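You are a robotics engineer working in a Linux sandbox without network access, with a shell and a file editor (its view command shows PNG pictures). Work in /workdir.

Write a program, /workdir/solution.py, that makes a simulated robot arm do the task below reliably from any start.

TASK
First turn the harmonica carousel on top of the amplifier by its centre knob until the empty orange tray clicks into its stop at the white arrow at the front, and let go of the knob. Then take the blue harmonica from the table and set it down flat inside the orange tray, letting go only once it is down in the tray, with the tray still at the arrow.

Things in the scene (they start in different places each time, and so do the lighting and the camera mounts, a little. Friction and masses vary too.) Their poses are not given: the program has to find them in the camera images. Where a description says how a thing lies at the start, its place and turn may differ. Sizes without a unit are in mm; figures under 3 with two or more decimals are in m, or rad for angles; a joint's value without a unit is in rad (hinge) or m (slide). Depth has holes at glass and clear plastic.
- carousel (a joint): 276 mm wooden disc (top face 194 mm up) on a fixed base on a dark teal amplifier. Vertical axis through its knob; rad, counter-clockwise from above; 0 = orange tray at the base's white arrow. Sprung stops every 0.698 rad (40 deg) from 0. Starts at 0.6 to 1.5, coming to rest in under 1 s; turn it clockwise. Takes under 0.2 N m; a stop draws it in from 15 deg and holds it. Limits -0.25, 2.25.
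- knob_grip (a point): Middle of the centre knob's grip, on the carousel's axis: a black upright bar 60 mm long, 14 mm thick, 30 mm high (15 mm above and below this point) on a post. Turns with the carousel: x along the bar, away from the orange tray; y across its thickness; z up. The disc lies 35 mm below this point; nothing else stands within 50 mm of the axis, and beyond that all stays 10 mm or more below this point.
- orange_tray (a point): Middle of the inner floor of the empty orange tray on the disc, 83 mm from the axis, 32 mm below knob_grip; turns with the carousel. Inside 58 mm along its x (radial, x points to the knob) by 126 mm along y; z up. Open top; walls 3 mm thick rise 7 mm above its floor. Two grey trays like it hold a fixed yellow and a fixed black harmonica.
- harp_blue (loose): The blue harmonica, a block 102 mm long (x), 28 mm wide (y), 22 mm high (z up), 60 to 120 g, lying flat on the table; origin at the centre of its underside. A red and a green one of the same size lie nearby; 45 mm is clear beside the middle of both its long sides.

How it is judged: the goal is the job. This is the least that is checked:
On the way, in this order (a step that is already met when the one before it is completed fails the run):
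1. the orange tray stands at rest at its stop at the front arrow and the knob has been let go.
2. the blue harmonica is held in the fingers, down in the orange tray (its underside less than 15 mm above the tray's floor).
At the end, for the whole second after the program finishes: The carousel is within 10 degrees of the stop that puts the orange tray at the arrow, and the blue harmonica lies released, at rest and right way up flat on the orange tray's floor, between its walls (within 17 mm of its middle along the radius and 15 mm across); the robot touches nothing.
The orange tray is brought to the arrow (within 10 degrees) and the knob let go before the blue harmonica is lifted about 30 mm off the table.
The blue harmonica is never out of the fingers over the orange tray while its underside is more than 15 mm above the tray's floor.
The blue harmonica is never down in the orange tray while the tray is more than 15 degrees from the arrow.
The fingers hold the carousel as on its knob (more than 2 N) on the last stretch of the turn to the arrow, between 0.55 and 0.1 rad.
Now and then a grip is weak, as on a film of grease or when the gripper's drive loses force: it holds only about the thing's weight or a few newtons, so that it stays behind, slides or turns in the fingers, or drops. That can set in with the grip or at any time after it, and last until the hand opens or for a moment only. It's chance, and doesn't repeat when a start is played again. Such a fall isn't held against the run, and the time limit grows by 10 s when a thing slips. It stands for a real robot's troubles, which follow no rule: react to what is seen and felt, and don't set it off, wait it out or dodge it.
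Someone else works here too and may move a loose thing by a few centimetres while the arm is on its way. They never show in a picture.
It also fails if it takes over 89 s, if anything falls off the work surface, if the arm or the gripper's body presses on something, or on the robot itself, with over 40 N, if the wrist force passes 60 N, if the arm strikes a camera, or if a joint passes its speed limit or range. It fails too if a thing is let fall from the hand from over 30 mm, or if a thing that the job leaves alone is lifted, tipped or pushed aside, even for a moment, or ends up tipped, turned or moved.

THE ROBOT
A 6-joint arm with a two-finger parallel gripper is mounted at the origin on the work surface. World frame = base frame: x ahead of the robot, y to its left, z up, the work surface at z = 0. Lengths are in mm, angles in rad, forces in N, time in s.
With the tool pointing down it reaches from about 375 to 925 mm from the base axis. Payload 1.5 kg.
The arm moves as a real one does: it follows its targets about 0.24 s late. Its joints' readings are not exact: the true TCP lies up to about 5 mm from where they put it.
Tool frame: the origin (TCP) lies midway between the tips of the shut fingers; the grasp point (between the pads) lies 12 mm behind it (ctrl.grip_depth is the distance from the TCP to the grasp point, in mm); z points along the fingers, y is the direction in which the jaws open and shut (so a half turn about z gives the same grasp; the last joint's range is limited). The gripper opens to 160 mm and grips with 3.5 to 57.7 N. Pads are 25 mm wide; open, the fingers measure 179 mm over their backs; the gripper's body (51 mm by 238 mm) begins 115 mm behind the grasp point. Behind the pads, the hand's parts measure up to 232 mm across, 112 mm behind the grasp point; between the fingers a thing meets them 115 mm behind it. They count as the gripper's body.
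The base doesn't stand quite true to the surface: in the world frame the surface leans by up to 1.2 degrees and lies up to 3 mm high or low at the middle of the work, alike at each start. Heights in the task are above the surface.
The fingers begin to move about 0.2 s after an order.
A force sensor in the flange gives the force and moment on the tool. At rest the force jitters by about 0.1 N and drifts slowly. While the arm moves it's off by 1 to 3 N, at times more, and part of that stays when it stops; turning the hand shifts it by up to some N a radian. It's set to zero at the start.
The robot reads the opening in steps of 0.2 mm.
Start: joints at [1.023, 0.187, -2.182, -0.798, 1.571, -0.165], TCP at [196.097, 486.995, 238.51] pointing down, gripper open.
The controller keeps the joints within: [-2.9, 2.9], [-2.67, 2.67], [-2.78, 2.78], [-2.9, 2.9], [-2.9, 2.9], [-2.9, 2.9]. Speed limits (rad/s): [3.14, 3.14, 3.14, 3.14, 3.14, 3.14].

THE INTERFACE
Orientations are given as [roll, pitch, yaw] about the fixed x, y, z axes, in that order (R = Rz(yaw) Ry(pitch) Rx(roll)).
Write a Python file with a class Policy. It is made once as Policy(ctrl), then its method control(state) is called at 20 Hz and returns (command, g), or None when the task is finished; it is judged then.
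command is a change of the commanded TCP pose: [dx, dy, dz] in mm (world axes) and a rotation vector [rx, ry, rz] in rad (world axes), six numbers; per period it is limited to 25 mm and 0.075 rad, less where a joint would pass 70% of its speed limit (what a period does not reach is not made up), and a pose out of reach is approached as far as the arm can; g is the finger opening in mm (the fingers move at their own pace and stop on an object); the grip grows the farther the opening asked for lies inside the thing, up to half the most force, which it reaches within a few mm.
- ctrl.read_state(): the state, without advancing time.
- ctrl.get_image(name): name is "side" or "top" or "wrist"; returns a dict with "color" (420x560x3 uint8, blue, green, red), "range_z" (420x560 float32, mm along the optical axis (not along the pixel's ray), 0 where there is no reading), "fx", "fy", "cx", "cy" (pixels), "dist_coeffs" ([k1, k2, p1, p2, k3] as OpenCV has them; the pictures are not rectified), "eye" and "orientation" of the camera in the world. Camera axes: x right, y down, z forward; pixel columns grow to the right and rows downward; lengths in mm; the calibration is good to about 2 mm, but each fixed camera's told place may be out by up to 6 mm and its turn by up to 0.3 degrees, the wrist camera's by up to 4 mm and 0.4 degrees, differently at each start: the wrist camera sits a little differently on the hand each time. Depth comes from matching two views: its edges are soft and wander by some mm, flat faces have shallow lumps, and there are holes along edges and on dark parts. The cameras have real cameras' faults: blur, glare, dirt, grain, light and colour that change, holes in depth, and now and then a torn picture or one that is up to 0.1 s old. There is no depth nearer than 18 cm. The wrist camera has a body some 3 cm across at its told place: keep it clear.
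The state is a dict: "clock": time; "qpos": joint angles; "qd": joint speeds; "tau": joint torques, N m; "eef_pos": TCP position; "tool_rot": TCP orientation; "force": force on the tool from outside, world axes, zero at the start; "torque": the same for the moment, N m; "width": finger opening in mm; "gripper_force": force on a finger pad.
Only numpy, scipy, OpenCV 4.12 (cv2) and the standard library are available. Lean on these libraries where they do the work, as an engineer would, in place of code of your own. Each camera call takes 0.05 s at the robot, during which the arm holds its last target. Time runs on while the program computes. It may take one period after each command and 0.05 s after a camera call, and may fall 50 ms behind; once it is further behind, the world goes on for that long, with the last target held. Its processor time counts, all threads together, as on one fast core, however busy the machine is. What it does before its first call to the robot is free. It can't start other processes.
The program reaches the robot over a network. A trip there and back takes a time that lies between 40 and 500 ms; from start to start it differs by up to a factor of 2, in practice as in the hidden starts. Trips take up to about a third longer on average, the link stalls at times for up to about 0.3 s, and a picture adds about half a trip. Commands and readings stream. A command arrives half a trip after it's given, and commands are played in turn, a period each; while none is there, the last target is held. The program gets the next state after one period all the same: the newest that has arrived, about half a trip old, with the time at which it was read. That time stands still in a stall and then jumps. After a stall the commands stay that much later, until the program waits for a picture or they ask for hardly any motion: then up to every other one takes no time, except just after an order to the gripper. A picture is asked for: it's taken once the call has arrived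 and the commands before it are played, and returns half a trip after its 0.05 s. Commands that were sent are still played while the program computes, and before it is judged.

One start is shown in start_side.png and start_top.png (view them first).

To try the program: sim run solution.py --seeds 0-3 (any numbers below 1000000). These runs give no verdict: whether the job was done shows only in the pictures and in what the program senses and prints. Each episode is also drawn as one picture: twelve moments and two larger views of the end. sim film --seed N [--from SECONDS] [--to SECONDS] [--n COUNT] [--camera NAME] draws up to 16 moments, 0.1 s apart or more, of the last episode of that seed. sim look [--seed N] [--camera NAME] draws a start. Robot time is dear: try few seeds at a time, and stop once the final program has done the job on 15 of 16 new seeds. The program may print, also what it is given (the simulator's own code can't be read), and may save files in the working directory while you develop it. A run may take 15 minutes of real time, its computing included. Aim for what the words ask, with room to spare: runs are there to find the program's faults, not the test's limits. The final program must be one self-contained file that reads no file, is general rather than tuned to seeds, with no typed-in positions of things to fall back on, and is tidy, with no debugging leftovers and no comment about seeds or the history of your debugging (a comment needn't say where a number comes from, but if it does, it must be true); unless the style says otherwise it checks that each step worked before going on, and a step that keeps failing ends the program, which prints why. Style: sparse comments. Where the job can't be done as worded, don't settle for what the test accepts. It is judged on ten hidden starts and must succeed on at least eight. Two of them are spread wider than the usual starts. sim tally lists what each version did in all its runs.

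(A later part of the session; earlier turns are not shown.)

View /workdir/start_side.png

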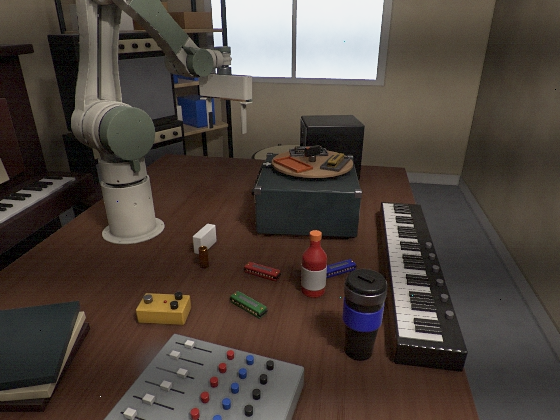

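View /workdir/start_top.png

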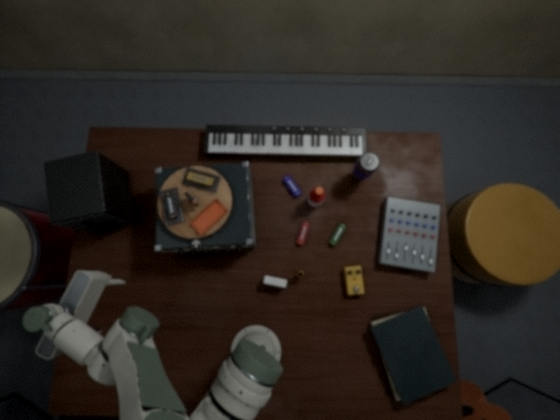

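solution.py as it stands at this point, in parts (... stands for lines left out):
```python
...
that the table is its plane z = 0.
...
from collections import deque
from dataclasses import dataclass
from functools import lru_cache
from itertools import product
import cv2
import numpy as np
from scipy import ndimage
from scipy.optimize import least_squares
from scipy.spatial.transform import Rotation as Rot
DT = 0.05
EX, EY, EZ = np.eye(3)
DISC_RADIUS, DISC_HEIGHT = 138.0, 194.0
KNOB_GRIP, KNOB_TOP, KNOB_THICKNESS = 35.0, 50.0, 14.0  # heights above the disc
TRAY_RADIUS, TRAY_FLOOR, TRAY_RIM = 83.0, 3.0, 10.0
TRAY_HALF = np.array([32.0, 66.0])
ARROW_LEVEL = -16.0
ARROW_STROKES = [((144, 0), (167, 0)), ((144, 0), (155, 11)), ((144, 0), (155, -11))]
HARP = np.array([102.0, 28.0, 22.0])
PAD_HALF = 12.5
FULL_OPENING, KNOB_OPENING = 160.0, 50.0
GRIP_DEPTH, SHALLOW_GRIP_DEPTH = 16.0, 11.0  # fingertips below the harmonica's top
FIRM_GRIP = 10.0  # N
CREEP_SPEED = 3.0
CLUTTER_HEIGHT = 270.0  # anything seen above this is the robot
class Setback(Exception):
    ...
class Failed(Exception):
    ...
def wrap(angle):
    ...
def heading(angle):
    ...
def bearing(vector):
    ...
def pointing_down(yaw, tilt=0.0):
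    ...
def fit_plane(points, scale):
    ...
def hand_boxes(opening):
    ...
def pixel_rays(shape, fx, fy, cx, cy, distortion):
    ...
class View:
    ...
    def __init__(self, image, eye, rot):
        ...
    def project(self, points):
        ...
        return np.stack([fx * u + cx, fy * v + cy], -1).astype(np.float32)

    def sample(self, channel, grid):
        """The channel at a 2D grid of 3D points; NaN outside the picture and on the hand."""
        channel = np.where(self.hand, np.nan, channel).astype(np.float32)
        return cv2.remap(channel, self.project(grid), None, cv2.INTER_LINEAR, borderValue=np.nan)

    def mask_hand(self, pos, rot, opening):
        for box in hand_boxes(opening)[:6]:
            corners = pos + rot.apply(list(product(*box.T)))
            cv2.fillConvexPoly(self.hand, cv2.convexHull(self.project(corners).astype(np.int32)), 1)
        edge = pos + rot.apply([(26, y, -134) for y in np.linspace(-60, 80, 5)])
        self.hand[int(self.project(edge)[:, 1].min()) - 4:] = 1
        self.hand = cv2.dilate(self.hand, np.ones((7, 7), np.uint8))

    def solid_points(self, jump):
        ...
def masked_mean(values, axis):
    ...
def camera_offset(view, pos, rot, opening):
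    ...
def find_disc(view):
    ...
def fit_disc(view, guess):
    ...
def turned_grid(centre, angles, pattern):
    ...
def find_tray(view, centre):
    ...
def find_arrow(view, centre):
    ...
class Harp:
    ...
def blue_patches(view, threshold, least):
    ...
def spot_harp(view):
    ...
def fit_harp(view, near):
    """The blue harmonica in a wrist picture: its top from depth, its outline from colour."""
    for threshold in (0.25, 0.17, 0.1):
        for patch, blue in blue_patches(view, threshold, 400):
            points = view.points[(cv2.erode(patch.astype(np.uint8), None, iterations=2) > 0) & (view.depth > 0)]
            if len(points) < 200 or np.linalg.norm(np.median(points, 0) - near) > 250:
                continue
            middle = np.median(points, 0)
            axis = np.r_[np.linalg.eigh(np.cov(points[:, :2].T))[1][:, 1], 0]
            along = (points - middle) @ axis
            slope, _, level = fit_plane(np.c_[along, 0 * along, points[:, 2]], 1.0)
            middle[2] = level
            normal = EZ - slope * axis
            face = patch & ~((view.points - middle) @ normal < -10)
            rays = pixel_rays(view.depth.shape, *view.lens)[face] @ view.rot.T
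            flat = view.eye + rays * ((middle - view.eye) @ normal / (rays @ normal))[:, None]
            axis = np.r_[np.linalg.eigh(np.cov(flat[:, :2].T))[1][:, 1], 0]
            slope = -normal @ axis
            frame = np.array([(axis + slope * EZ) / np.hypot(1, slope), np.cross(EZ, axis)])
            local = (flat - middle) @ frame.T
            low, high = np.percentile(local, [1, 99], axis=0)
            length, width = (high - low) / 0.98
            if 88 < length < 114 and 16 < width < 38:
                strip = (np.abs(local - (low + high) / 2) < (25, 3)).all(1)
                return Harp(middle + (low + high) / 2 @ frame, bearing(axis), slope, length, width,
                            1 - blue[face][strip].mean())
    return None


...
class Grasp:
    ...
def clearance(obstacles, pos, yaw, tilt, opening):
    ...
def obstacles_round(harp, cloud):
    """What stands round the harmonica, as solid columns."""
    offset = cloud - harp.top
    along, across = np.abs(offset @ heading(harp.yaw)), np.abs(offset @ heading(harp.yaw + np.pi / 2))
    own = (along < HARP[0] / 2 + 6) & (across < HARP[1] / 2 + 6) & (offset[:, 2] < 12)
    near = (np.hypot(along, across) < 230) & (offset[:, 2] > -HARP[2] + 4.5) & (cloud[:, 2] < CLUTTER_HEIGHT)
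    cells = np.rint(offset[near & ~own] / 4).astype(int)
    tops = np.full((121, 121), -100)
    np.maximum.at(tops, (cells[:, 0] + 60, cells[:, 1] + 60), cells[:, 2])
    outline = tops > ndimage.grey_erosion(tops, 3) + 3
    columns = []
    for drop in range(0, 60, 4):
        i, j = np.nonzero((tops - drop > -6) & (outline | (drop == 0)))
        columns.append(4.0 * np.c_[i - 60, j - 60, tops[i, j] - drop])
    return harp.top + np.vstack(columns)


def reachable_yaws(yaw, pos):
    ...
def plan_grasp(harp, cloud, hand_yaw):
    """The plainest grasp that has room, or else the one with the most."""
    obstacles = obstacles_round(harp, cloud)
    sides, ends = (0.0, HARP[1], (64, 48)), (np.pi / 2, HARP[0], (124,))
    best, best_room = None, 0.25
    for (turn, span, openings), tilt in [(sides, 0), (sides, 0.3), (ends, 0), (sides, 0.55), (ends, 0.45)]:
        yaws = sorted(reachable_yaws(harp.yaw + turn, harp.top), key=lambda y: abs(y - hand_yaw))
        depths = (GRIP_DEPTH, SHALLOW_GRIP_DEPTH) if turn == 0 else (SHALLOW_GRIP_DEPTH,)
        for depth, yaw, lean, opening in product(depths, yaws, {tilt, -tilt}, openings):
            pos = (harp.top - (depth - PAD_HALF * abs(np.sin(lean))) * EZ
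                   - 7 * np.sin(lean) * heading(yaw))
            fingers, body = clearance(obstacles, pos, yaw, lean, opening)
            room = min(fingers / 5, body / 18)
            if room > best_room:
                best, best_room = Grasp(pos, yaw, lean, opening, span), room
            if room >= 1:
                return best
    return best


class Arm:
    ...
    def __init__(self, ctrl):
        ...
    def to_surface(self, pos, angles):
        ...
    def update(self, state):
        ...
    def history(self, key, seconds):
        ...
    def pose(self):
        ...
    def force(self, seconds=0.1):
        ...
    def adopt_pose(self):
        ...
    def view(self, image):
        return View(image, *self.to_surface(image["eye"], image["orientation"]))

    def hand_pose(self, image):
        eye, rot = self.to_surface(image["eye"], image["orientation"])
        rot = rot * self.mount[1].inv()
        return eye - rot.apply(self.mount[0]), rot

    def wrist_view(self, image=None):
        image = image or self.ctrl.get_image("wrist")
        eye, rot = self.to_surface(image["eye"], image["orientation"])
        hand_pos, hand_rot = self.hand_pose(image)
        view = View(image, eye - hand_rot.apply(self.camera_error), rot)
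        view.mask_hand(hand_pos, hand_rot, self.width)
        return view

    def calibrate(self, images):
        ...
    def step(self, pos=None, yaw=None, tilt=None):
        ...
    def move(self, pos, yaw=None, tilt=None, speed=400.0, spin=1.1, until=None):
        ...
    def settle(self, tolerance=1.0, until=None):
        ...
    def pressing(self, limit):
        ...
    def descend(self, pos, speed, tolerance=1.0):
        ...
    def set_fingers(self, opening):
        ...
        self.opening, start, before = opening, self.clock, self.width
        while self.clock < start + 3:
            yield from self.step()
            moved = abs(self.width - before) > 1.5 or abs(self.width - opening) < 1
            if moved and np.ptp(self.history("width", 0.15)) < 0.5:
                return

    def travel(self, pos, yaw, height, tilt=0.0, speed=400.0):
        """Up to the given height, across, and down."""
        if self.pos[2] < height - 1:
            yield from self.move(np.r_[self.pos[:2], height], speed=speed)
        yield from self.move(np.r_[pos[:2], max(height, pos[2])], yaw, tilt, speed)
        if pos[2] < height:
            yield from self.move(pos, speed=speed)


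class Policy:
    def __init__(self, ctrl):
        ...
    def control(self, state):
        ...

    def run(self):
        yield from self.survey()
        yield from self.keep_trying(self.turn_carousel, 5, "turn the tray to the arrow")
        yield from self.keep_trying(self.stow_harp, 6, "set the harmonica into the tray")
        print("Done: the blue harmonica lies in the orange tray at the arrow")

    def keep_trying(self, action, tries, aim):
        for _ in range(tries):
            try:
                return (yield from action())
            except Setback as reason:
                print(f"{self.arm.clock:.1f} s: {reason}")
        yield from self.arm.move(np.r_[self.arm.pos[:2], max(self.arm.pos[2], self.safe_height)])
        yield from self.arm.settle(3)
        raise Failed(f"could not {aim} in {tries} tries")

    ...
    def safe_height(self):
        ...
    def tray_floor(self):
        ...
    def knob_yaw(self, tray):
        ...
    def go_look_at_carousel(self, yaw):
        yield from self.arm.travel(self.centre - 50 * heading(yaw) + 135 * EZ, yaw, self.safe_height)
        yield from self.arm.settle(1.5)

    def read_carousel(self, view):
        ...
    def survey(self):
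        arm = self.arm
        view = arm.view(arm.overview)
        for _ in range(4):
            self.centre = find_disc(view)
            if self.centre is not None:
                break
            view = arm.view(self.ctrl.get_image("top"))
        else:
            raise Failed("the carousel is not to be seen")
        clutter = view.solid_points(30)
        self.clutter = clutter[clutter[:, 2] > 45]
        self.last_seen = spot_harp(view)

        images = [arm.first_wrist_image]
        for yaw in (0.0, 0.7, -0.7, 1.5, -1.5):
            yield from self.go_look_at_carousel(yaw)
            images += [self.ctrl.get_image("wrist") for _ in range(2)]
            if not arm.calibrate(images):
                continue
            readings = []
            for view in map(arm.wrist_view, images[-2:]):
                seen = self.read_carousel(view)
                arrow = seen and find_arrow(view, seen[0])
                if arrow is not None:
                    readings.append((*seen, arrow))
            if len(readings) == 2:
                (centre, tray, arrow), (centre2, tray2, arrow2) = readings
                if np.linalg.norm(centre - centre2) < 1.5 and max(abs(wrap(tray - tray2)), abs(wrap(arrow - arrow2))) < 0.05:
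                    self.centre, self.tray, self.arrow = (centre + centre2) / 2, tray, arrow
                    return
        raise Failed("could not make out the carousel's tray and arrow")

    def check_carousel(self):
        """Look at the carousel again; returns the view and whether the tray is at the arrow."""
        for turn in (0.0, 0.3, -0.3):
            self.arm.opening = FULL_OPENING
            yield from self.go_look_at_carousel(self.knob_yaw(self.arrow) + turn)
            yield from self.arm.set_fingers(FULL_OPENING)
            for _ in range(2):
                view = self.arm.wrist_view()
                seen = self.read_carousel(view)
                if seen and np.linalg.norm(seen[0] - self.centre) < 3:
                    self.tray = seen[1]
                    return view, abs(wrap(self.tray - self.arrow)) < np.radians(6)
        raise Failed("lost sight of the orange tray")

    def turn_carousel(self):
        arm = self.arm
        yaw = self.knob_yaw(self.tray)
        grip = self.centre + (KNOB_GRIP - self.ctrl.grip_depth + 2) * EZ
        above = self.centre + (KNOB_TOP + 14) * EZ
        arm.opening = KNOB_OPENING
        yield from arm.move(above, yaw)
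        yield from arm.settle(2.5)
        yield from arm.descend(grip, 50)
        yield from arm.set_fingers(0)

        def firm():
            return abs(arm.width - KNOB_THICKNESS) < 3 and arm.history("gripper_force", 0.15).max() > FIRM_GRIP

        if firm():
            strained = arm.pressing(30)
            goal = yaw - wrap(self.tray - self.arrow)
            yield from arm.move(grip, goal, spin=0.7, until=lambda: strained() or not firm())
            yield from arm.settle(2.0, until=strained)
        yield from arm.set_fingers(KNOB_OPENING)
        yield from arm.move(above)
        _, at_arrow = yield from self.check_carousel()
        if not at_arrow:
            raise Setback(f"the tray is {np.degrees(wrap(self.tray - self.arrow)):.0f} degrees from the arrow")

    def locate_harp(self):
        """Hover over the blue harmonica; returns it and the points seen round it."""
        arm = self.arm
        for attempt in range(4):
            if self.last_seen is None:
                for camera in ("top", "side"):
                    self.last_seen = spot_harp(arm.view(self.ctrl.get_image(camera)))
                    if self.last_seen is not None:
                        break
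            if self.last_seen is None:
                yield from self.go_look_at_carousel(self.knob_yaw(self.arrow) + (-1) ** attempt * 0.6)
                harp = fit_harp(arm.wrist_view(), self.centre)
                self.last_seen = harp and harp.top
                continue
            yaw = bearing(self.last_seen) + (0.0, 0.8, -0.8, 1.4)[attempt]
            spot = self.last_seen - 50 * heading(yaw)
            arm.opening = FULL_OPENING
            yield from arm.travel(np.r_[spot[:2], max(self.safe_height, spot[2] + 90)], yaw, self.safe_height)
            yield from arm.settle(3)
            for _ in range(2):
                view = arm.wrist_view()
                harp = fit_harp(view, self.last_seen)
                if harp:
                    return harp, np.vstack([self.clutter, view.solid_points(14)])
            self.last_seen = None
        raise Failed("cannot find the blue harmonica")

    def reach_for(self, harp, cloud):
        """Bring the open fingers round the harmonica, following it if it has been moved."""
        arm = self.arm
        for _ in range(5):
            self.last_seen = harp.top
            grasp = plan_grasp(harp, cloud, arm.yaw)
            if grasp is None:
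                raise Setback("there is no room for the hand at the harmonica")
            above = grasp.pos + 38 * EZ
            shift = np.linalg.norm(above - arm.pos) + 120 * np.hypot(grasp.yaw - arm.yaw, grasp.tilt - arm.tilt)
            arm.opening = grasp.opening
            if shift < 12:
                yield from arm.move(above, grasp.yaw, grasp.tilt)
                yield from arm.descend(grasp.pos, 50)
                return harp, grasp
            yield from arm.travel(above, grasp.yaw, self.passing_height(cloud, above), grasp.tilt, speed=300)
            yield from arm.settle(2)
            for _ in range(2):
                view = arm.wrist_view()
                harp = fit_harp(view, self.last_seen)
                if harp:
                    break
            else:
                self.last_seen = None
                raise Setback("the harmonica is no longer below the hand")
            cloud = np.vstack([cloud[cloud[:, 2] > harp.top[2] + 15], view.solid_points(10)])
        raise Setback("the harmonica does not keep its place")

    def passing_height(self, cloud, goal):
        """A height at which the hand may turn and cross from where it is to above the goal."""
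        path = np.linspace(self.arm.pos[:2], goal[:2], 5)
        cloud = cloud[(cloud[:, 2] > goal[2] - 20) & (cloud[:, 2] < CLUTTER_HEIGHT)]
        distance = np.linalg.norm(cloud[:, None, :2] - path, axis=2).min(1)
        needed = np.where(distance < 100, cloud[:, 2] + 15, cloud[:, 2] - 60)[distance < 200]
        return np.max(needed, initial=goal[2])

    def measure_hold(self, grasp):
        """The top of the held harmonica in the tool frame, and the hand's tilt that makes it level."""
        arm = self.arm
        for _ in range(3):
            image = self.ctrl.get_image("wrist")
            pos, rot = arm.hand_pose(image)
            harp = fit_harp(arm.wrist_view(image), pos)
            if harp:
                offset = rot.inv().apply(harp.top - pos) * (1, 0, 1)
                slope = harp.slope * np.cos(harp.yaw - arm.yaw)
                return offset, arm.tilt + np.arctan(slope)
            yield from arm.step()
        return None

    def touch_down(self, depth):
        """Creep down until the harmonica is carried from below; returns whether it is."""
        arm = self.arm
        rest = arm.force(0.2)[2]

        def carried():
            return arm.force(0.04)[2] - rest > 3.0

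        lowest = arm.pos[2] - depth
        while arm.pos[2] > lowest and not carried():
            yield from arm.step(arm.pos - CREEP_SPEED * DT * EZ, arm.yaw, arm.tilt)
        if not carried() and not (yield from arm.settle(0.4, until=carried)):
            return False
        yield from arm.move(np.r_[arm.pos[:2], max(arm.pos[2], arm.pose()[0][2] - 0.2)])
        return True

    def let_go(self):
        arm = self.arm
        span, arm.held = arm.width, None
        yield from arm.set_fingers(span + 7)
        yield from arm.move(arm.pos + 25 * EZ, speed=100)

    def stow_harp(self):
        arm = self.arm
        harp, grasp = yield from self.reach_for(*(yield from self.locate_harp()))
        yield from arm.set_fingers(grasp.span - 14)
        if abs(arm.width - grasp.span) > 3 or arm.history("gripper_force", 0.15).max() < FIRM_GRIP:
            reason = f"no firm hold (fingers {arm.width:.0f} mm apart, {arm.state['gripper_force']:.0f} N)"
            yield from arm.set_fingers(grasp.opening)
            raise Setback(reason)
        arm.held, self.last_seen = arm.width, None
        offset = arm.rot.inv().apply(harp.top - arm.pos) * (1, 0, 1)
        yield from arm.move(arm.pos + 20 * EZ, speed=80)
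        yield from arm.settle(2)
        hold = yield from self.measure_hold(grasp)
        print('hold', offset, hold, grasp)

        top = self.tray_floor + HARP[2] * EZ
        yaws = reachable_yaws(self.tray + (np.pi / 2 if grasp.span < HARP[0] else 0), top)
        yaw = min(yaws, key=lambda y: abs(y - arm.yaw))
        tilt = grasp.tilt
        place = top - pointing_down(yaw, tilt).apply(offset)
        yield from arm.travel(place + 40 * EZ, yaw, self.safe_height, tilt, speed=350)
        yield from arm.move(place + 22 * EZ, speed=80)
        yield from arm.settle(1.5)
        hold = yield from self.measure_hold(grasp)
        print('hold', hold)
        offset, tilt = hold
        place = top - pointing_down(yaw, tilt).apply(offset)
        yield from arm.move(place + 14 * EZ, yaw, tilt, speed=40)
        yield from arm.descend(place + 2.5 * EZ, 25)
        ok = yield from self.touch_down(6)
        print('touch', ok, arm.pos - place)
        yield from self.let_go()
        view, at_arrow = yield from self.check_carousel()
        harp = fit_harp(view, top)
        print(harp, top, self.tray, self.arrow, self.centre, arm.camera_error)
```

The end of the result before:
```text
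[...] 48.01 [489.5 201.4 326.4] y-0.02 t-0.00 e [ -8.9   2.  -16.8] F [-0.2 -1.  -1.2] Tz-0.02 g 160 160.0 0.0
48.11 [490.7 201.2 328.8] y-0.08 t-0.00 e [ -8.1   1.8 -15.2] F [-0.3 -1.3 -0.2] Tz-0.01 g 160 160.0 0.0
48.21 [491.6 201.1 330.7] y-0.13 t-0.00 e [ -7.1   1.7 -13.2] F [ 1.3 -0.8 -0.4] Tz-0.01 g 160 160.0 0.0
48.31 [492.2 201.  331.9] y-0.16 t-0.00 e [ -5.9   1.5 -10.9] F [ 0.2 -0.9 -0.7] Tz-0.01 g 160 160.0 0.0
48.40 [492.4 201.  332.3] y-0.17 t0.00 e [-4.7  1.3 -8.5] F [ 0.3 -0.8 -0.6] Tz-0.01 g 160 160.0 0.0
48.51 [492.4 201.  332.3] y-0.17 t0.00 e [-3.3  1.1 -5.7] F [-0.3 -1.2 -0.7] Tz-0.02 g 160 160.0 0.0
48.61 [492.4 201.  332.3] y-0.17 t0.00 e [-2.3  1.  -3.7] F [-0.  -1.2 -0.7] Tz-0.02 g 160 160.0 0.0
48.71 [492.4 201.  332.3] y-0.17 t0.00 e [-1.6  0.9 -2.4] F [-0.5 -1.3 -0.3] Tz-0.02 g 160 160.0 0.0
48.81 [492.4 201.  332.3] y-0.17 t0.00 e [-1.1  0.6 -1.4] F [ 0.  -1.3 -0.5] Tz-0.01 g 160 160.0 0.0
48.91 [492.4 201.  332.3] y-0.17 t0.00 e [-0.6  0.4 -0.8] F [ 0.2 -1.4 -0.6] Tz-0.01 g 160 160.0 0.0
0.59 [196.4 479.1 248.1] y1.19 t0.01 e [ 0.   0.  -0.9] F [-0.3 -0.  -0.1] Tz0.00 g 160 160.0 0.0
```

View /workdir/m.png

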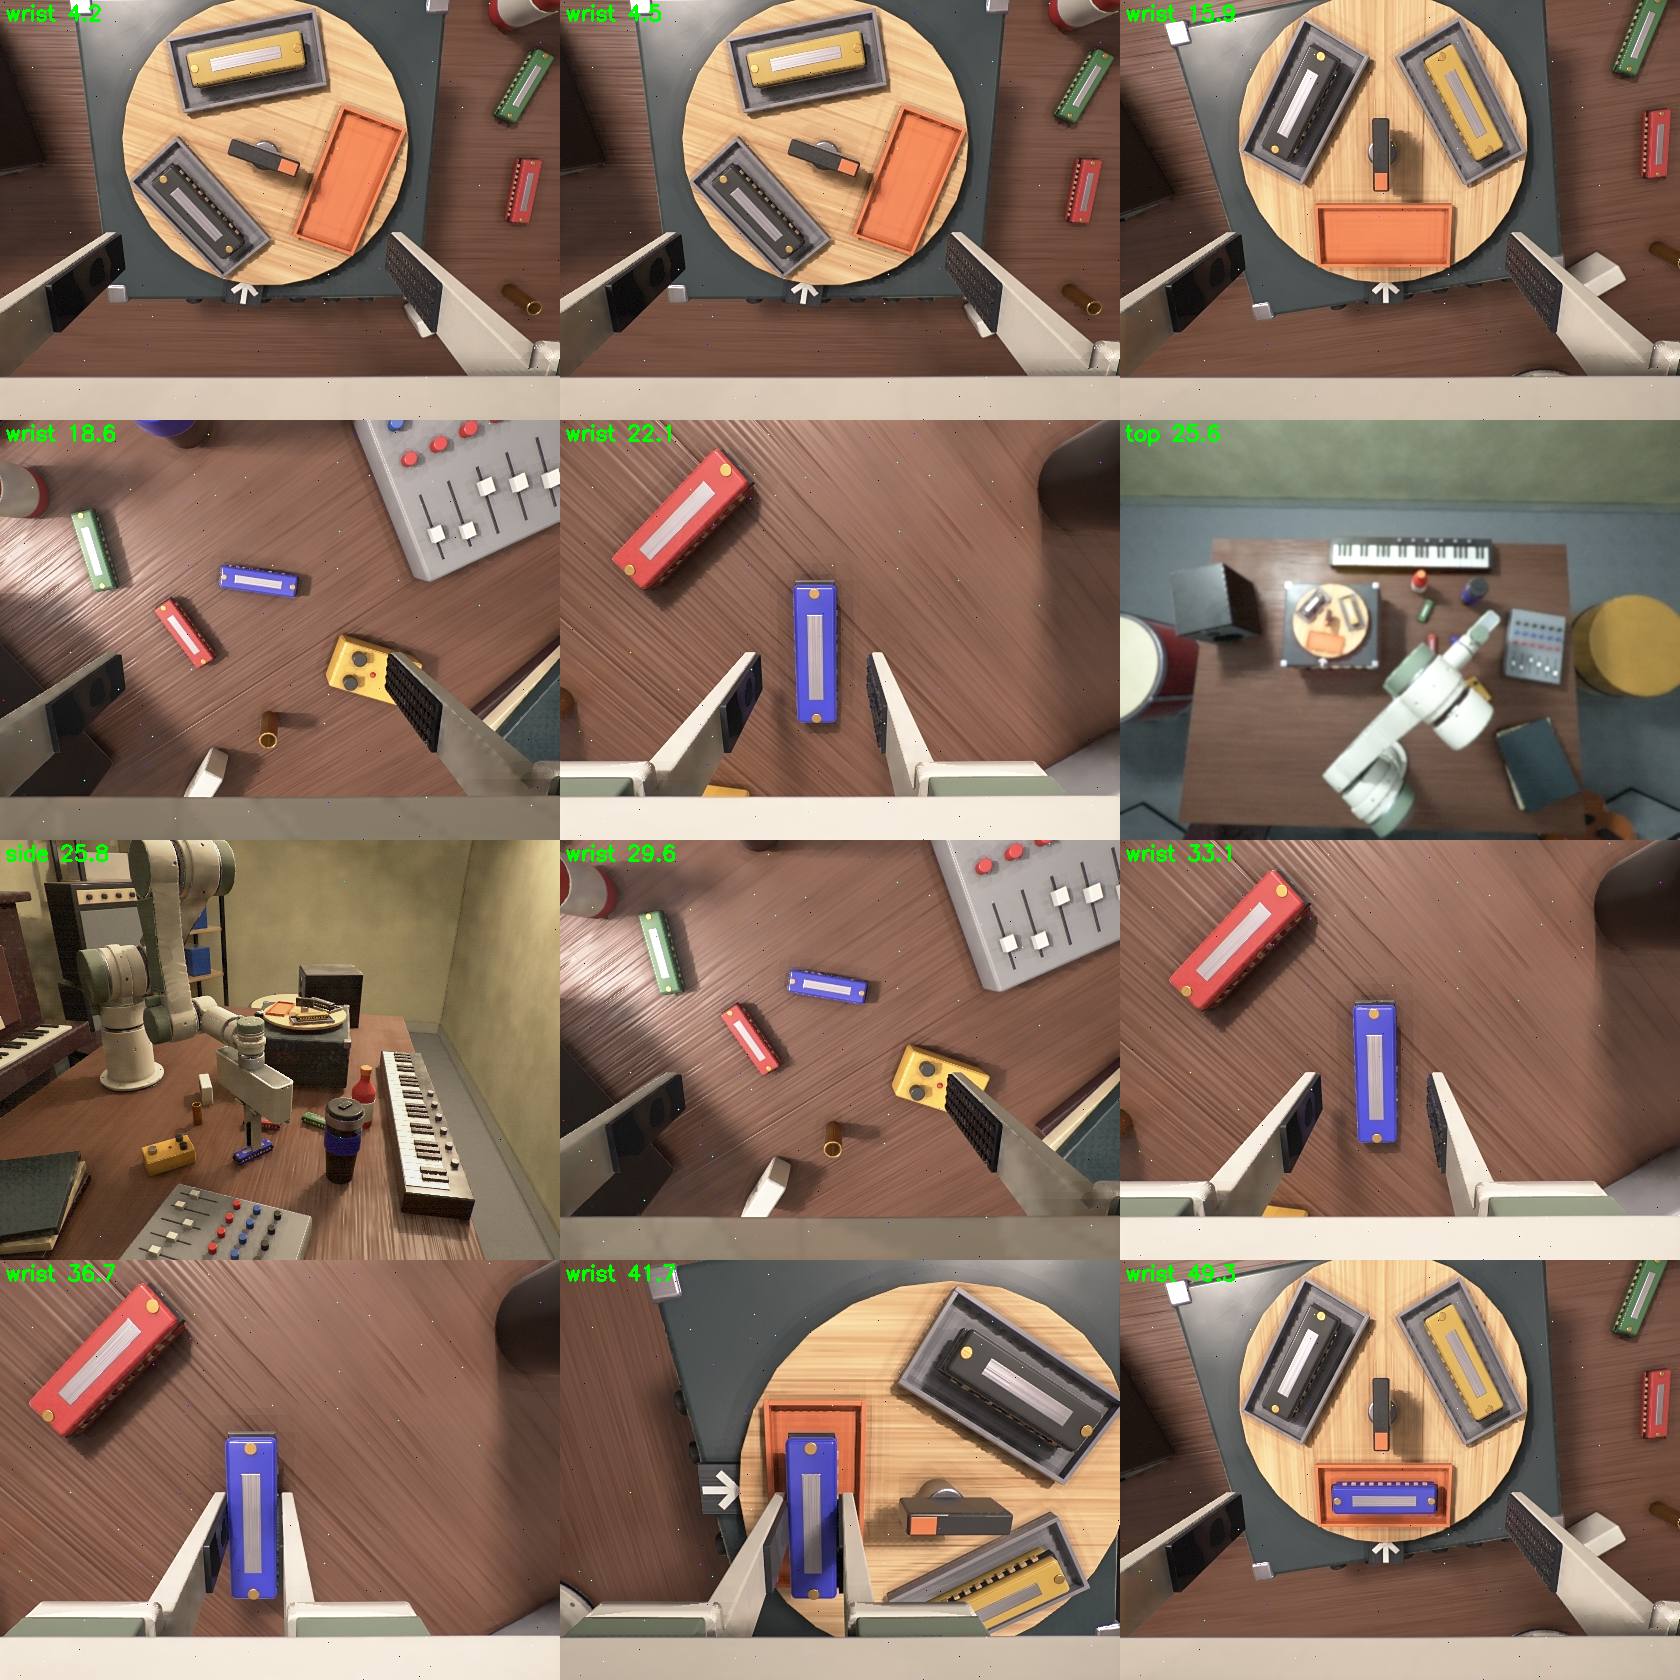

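```bash
cd /workdir; python3 - <<'E'
s=open('part2.py').read()
a=s.index("    def turn_carousel(self):")
s=s[:a]+'''    def turn_carousel(self):
        try:
            yield from self.twist_knob()
        except Setback as reason:
            self.report(reason)
        _, at_arrow = yield from self.check_carousel()
        if not at_arrow:
            raise Setback(f"the tray is {np.degrees(wrap(self.tray - self.arrow)):.0f} degrees from the arrow")

    def twist_knob(self):
        arm = self.arm
        yaw = self.knob_yaw(self.tray)
        grip = self.centre + (KNOB_GRIP - self.ctrl.grip_depth + 2) * EZ
        above = self.centre + (KNOB_TOP + 14) * EZ
        arm.opening = KNOB_OPENING
        yield from arm.move(above, yaw, 0.0)
        yield from arm.settle(2.5)
        yield from arm.descend(grip, 50)
        yield from arm.set_fingers(0)

        strained = arm.pressing(30)

        def trouble():
            return strained() or not arm.grips(KNOB_THICKNESS)

        stopped = trouble() or (yield from arm.move(grip, yaw - wrap(self.tray - self.arrow), spin=0.7, until=trouble))
        yield from arm.settle(2.0, until=strained)
        yield from arm.set_fingers(KNOB_OPENING)
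        yield from arm.move(above)
        if stopped:
            raise Setback("lost the firm hold on the knob")

    def sight_harp(self, near):
        """The harmonica in a new wrist picture, if it shows, and that picture."""
        for _ in range(2):
            view = self.arm.wrist_view()
            harp = fit_harp(view, near)
            if harp:
                break
        return harp, view

    def locate_harp(self):
        """Get the harmonica into the wrist camera's view; returns it and the points seen round it."""
        arm = self.arm
        if self.last_seen is None:
            arm.opening = max(arm.width, 64.0)
            yield from arm.move(arm.pos + 25 * EZ)
            yield from arm.set_fingers(arm.opening)
            yield from arm.settle(2)
            harp, view = self.sight_harp(arm.pos)
            if harp:
                return harp, np.vstack([self.clutter, view.solid_points(14)])
        for attempt in range(4):
            if self.last_seen is None and attempt > 0:
                yield from self.go_look_at_carousel(self.knob_yaw(self.arrow))
            for camera in ("top", "side"):
                if self.last_seen is None:
                    self.last_seen = spot_harp(arm.view(self.ctrl.get_image(camera)))
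            spot = self.last_seen if self.last_seen is not None else arm.pos * (1, 1, 0)
            yaw = bearing(spot) + (0.0, 0.8, -0.8, 1.4)[attempt]
            hover = np.r_[(spot - 50 * heading(yaw))[:2], max(self.safe_height, spot[2] + 90)]
            yield from arm.travel(hover, yaw, self.safe_height, opening=FULL_OPENING)
            yield from arm.settle(3)
            harp, view = self.sight_harp(spot)
            if harp:
                return harp, np.vstack([self.clutter, view.solid_points(14)])
            self.last_seen = None
        raise Failed("cannot find the blue harmonica")

    def reach_for(self, harp, cloud):
        """Bring the open fingers round the harmonica, following it if it has been moved."""
        arm = self.arm
        self.last_seen = None
        for _ in range(5):
            grasp = plan_grasp(harp, cloud, arm.yaw)
            if grasp is None:
                raise Setback("there is no room for the hand at the harmonica")
            above = grasp.pos + 36 * EZ
            shift = np.hypot(*(above - arm.pos)[:2]) + 120 * np.hypot(grasp.yaw - arm.yaw, grasp.tilt - arm.tilt)
            if shift < 12 and 0 < arm.pos[2] - above[2] + 10 < 30:
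                arm.opening = grasp.opening
                yield from arm.move(above, grasp.yaw, grasp.tilt)
                if abs(arm.width - grasp.opening) > 2:
                    yield from arm.set_fingers(grasp.opening)
                yield from arm.descend(grasp.pos, 50)
                return harp, grasp
            height = self.passing_height(cloud, above) if shift > 12 else above[2]
            yield from arm.travel(above, grasp.yaw, height, grasp.tilt, 300, grasp.opening)
            yield from arm.settle(2)
            harp, view = self.sight_harp(harp.top)
            if not harp:
                raise Setback("the harmonica is no longer below the hand")
            cloud = np.vstack([cloud[cloud[:, 2] > harp.top[2] + 15], view.solid_points(10)])
        raise Setback("the harmonica does not keep its place")

    def passing_height(self, cloud, goal):
        """A height at which the hand may turn and cross from where it is to above the goal."""
        path = np.linspace(self.arm.pos[:2], goal[:2], 5)
        cloud = cloud[(cloud[:, 2] > goal[2] - 20) & (cloud[:, 2] < CLUTTER_HEIGHT)]
        distance = np.linalg.norm(cloud[:, None, :2] - path, axis=2).min(1)
        needed = np.where(distance < 100, cloud[:, 2] + 15, cloud[:, 2] - 60)[distance < 200]
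        return np.max(needed, initial=goal[2])

    def measure_hold(self):
        """The held harmonica's top in the tool frame and the hand's tilt that makes it level, or None."""
        arm = self.arm
        harp, view = self.sight_harp(arm.pos)
        yield from arm.step()
        if not harp:
            return None
        pos, rot = view.hand_pose
        offset = rot.inv().apply(harp.top - pos) * (1, 0, 1)
        return offset, arm.tilt + np.arctan(harp.slope * np.cos(harp.yaw - arm.yaw))

    def pick_up(self, harp, grasp):
        """Grip and lift a little; puts the harmonica back if it does not sit firmly."""
        arm = self.arm
        yield from arm.set_fingers(grasp.span - 14)
        if not arm.grips(grasp.span):
            reason = f"no firm hold (fingers {arm.width:.0f} mm apart, {arm.state['gripper_force']:.0f} N)"
            yield from arm.set_fingers(grasp.opening)
            raise Setback(reason)
        arm.held = arm.width
        expected = arm.rot.inv().apply(harp.top - arm.pos)
        yield from arm.move(grasp.pos + 22 * EZ, speed=80)
        yield from arm.settle(2)
        hold = yield from self.measure_hold()
        print('hold', expected, hold, grasp)
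        if hold and np.linalg.norm((hold[0] - expected) / (12, 12, 5)) < 1 and arm.grips(grasp.span):
            return hold
        yield from self.put_back(grasp)
        raise Setback("the harmonica does not sit firmly in the fingers")

    def put_back(self, grasp):
        arm = self.arm
        if arm.pos[2] > grasp.pos[2] + 60 or np.hypot(*(arm.pos - grasp.pos)[:2]) > 20:
            yield from arm.travel(grasp.pos + 70 * EZ, grasp.yaw, self.safe_height + 20, grasp.tilt, 250)
            yield from arm.settle(3)
        yield from arm.move(grasp.pos + EZ, speed=20, until=arm.pressing(8))
        yield from arm.settle()
        yield from self.let_go()

    def set_down(self, grasp, hold):
        """Carry the harmonica to the tray and lower it until it rests on the floor."""
        arm = self.arm
        top = self.tray_floor + HARP[2] * EZ
        yaws = reachable_yaws(self.tray + (np.pi / 2 if grasp.span < HARP[0] else 0), top)
        yaw = min(yaws, key=lambda y: abs(y - arm.yaw))

        def place():
            return top - pointing_down(yaw, hold[1]).apply(hold[0])

        yield from arm.travel(place() + 32 * EZ, yaw, self.safe_height, hold[1], 350)
        for _ in range(4):
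            yield from arm.settle(1.5)
            hold = yield from self.measure_hold()
            print('hold', hold)
            if hold is None or abs(hold[1]) > 0.85 or place()[2] - self.tray_floor[2] < 2 + PAD_HALF * abs(np.sin(hold[1])):
                break
            gap = arm.pos[2] - place()[2]
            if gap < 1.5:
                return
            yield from arm.move(place() + min(gap, 20) * EZ, yaw, hold[1], speed=60, spin=0.6)
            if (yield from arm.move(place() + 2 * EZ, speed=25, until=arm.pressing(7))):
                yield from arm.move(place() + 25 * EZ)
            elif (yield from arm.touch_down(place()[2] - 3)):
                print('touch', arm.pos - place())
                return
        yield from self.put_back(grasp)
        raise Setback("the harmonica has shifted too far in the fingers")

    def let_go(self):
        arm = self.arm
        arm.held = None
        yield from arm.set_fingers(arm.width + 7)
        yield from arm.move(arm.pos + 25 * EZ, speed=100)

    def stow_harp(self):
        harp, grasp = yield from self.reach_for(*(yield from self.locate_harp()))
        print(harp)
        hold = yield from self.pick_up(harp, grasp)
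        yield from self.set_down(grasp, hold)
        yield from self.let_go()

        view, at_arrow = yield from self.check_carousel()
        if not at_arrow:
            raise Failed("the tray has left the arrow")
        harp = fit_harp(view, self.tray_floor) or self.sight_harp(self.tray_floor)[0]
        if not harp:
            raise Setback("the harmonica does not show in the tray")
        offset = Rot.from_euler("z", -self.tray).apply(harp.top - HARP[2] * EZ - self.tray_floor)
        print('final', offset, harp)
        if (np.abs(offset) > (14, 13, 3)).any() or abs(harp.slope) > 0.04:
            raise Setback("the harmonica does not lie flat in the tray")
'''
s=s.replace('''    def travel(self, pos, yaw, height, tilt=0.0, speed=400.0):
        """Up to the given height, across, and down."""
        if self.pos[2] < height - 1:
            yield from self.move(np.r_[self.pos[:2], height], speed=speed)
''','''    def grips(self, size):
        return abs(self.width - size) < 3 and self.history("gripper_force", 0.15).max() > FIRM_GRIP

    def touch_down(self, lowest):
        """Creep down until what is held is carried from below; returns whether it is."""
        yield from self.settle(0.8)
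        rest = self.force(0.15)[2]

        def carried():
            return self.force(0.04)[2] - rest > 2.5

        while self.pos[2] > lowest:
            yield from self.step(self.pos - CREEP_SPEED * DT * EZ, self.yaw, self.tilt)
            if carried():
                for _ in range(5):
                    yield from self.step()
                if carried():
                    return True
        return (yield from self.settle(0.4, until=carried))

    def travel(self, pos, yaw, height, tilt=0.0, speed=400.0, opening=None):
        """Up to the given height, across (setting the fingers on the way), and down."""
        if self.pos[2] < height - 1:
            yield from self.move(np.r_[self.pos[:2], height], speed=speed)
        self.opening = opening or self.opening
''')
s=s.replace('''                print(f"{self.arm.clock:.1f} s: {reason}")
''','''                self.report(reason)
''').replace('''    def keep_trying(''','''    def report(self, reason):
        print(f"{self.arm.clock:.1f} s: {reason}")

    def keep_trying(''')
s=s.replace('''        yield from self.arm.travel(self.centre - 50 * heading(yaw) + 135 * EZ, yaw, self.safe_height)
''','''        hover = self.centre - 50 * heading(yaw) + 135 * EZ
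        yield from self.arm.travel(hover, yaw, self.safe_height, opening=FULL_OPENING)
''').replace('''            self.arm.opening = FULL_OPENING
            yield from self.go_look''','''            yield from self.go_look''')
s=s.replace("(64, 48)","(76, 60, 46)").replace("room = min(fingers / 5, body / 18)\n            if room > best_room:","room = min(fingers / 3, body / 18, 1)\n            if room > best_room + 0.15:").replace("None, 0.25","None, 0.1").replace('''            if room >= 1:
                return best''','''            if best_room > 0.85:
                return best''')
s=s.replace('''    cells = np.rint(offset[near & ~own] / 4).astype(int)
    tops = np.full((121, 121), -100)
    np.maximum.at(tops, (cells[:, 0] + 60, cells[:, 1] + 60), cells[:, 2])
    outline = tops > ndimage.grey_erosion(tops, 3) + 3
    columns = []
    for drop in range(0, 60, 4):
        i, j = np.nonzero((tops - drop > -6) & (outline | (drop == 0)))
        columns.append(4.0 * np.c_[i - 60, j - 60, tops[i, j] - drop])
''','''    offset = offset[near & ~own]
    tops = np.full((121, 121), -400.0)
    np.maximum.at(tops, tuple(np.rint(offset[:, :2] / 4).astype(int).T + 60), offset[:, 2])
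    outline = tops > ndimage.grey_erosion(tops, 3) + 12
    columns = []
    for drop in range(0, 240, 16):
        i, j = np.nonzero((tops - drop > -HARP[2]) & (outline | (drop == 0)))
        columns.append(np.c_[4 * (i - 60), 4 * (j - 60), tops[i, j] - drop])
''')
s=s.replace('''    def wrist_view(self, image=None):''','''    def wrist_view(self, image=None):''')
open('part2.py','w').write(s)
s=open('part1.py').read()
s=s.replace('''    def mask_hand(self, pos, rot, opening):
''','''    def mask_hand(self, pos, rot, opening):
        self.hand_pose = pos, rot
''').replace("- near) > 250","- near) > 400")
open('part1.py','w').write(s)
E
cat > droptail.py <<'E'

_P2=Policy
class Policy(_P2):
    def control(s,state):
        r=super().control(state)
        a=s.arm
        if not hasattr(s,'dt'):
            rng=np.random.default_rng(int(a.overview['eye'][0]*1000)); s.dt=rng.uniform(0.7,3.3); s.t0=None; s.done=False
        if r is None: return r
        if s.t0 is None and a.held and a.pos[2]>45: s.t0=a.clock
        if s.t0 and not s.done and a.clock>s.t0+s.dt:
            if not hasattr(s,'t1'): s.t1=a.clock; print('DROP',a.clock,a.pos)
            if a.clock<s.t1+0.4: return r[0],29.0
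            s.done=True
        return r
E
cat > b.sh <<'E'
cd /workdir; cat part1.py part2.py > solution.py; cat solution.py devtail.py > dev.py; cat dev.py droptail.py > drop.py
E
sh b.sh; sim run drop.py --seeds 10-13
```

```text
seed 10: ran (52.19 s, 1.22 s of it while the program computed)
  peaks (forces smoothed over 0.04 s; joint_speed as a share of its limit): {'wrist_N': 8.74, 'joint_speed': 0.41}
  printed:
    Harp(top=array([ 488.33, -325.96,   23.56]), yaw=np.float64(0.7936102770459257), slope=np.float64(-0.006059461948315356), length=np.float64(96.46443679427762), width=np.float64(27.697923012002395), plate=np.float64(1.0))
    hold [  0.   0. -16.] (array([  0.69,   0.  , -15.74]), np.float64(-0.007155507014902023)) Grasp(pos=array([ 488.33, -325.96,    7.56]), yaw=np.float64(0.793610277045926), tilt=0, opening=76, span=np.float64(28.0))
    DROP 27.4417 [ 489.85 -290.56  265.6 ]
    28.3 s: the harmonica slipped out of the fingers
    Harp(top=array([ 410.82, -207.85,   22.16]), yaw=np.float64(1.1748444562601734), slope=np.float64(-0.008357013722248655), length=np.float64(96.19064545757243), width=np.float64(27.4527944891795), plate=np.float64(1.0))
    hold [  0.   0. -16.] (array([  0.4 ,   0.  , -15.71]), np.float64(-0.009813017150005463)) Grasp(pos=array([ 410.82, -207.85,    6.16]), yaw=np.float64(1.1748444562601739), tilt=0, opening=76, span=np.float64(28.0))
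    hold (array([  0.4 ,   0.  , -15.74]), np.float64(-0.009145453026396737))
    touch [ 0.   0.  -3.1]
    final [-2.87  2.15 -0.55] Harp(top=array([512.58, 171.21, 220.05]), yaw=np.float64(1.5363152263355773), slope=np.float64(-0.0034897221631776205), length=np.float64(94.697174975568), width=np.float64(26.659922869573013), plate=np.float64(1.0))
    Done: the blue harmonica lies in the orange tray at the arrow
    /workdir/d/r_31054.pk
seed 11: ran (54.81 s, 1.57 s of it while the program computed)
  peaks (forces smoothed over 0.04 s; joint_speed as a share of its limit): {'wrist_N': 13.12, 'joint_speed': 0.55}
  printed:
    Harp(top=array([515.35, -92.02,  16.3 ]), yaw=np.float64(-3.0796385523682512), slope=np.float64(-0.006950136369135403), length=np.float64(95.78012979919805), width=np.float64(28.99590301241253), plate=np.float64(1.0))
    hold [  0.   0. -11.] (array([  0.75,  -0.  , -10.73]), np.float64(0.00011116962475120255)) Grasp(pos=array([515.35, -92.02,   5.3 ]), yaw=np.float64(1.6327504280164384), tilt=0, opening=124, span=np.float64(102.0))
    DROP 41.8083 [478.96 276.54 260.73]
    hold (array([  0.72,  -0.  , -10.79]), np.float64(3.018021629803356e-05))
    touch [ 0.    0.   -2.65]
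    final [-5.52 -0.02 -0.45] Harp(top=array([483.42, 274.78, 215.28]), yaw=np.float64(1.0677348742865682), slope=np.float64(-0.003092267213944491), length=np.float64(95.43876470302573), width=np.float64(27.573425366221617), plate=np.float64(1.0))
    Done: the blue harmonica lies in the orange tray at the arrow
    /workdir/d/r_28069.pk
seed 12: ran (56.63 s, 1.01 s of it while the program computed)
  peaks (forces smoothed over 0.04 s; joint_speed as a share of its limit): {'wrist_N': 8.68, 'joint_speed': 0.35}
  printed:
    Harp(top=array([ 648.14, -195.46,   19.02]), yaw=np.float64(3.1342524780026295), slope=np.float64(0.003664810981130934), length=np.float64(96.73103238877198), width=np.float64(27.72676355844512), plate=np.float64(1.0))
    hold [  0.   0. -16.] (array([  0.35,  -0.  , -15.92]), np.float64(-0.005988431824049618)) Grasp(pos=array([ 648.14, -195.46,    3.02]), yaw=np.float64(-0.007340175587163489), tilt=0, opening=76, span=np.float64(28.0))
    DROP 26.8833 [ 648.14 -195.46  259.83]
    27.8 s: the harmonica slipped out of the fingers
    Harp(top=array([ 635.28, -140.45,   18.76]), yaw=np.float64(-2.431546136376355), slope=np.float64(0.0021887882089006764), length=np.float64(96.67249543254002), width=np.float64(27.819363828044054), plate=np.float64(1.0))
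    hold [  0.   0. -16.] (array([ -0.02,  -0.  , -15.86]), np.float64(0.0027484981763501587)) Grasp(pos=array([ 635.28, -140.45,    2.76]), yaw=np.float64(-2.431546136376355), tilt=0, opening=76, span=np.float64(28.0))
    hold (array([ -0.26,   0.  , -15.9 ]), np.float64(0.0032551941534599447))
    touch [ 0.    0.   -2.35]
    final [-3.3   1.46 -0.28] Harp(top=array([478.04, 266.7 , 215.75]), yaw=np.float64(1.158907857009861), slope=np.float64(0.0013735790457406881), length=np.float64(96.77241961475693), width=np.float64(27.260106556129994), plate=np.float64(1.0))
    Done: the blue harmonica lies in the orange tray at the arrow
    /workdir/d/r_29354.pk
seed 13: ran (70.32 s, 2.77 s of it while the program computed)
  peaks (forces smoothed over 0.04 s; joint_speed as a share of its limit): {'wrist_N': 22.93, 'joint_speed': 0.34}; upsets: ['harp_blue was moved 32 mm at 18.5 s']
  printed:
    Harp(top=array([ 518.37, -196.7 ,   20.3 ]), yaw=np.float64(2.3184960555608845), slope=np.float64(-0.0035093718573770524), length=np.float64(96.5533485855116), width=np.float64(27.519757869745057), plate=np.float64(1.0))
    hold [  0.   0. -16.] (array([ -0.02,   0.  , -15.8 ]), np.float64(0.0005883185358494519)) Grasp(pos=array([ 518.37, -196.7 ,    4.3 ]), yaw=np.float64(-0.8230965980289098), tilt=0, opening=76, span=np.float64(28.0))
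    DROP 27.4083 [518.07  86.33 264.06]
    28.2 s: the harmonica slipped out of the fingers
    Harp(top=array([515.83, 136.16, 196.8 ]), yaw=np.float64(2.889625657973005), slope=np.float64(-0.004240070382644615), length=np.float64(97.11803099906207), width=np.float64(24.14446686559542), plate=np.float64(0.5641891891891893))
    hold [  0.   0. -11.] None Grasp(pos=array([515.83, 136.16, 185.8 ]), yaw=np.float64(1.3188293311781092), tilt=0, opening=124, span=np.float64(102.0))
    42.4 s: the harmonica does not sit firmly in the fingers
    Harp(top=array([517.72, 136.26, 196.78]), yaw=np.float64(2.889106104051967), slope=np.float64(-0.002870759830749526), length=np.float64(97.14748751973124), width=np.float64(24.189880788989676), plate=np.float64(0.577922077922078))
    hold [  0.   0. -11.] None Grasp(pos=array([517.72, 136.26, 185.78]), yaw=np.float64(1.31830977725707), tilt=0, opening=124, span=np.float64(102.0))
    55.7 s: the harmonica does not sit firmly in the fingers
    62.2 s: the harmonica is no longer below the hand
    64.9 s: the harmonica is no longer below the hand
    67.4 s: the harmonica is no longer below the hand
    Stopped: could not set the harmonica into the tray in 6 tries
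    /workdir/d/r_30807.pk
seed 10 drawn, picture: /workdir/pics/film_11_10.png
seed 11 drawn, picture: /workdir/pics/film_11_11.png
seed 12 drawn, picture: /workdir/pics/film_11_12.png
seed 13 drawn, picture: /workdir/pics/film_11_13.png
4 run
```

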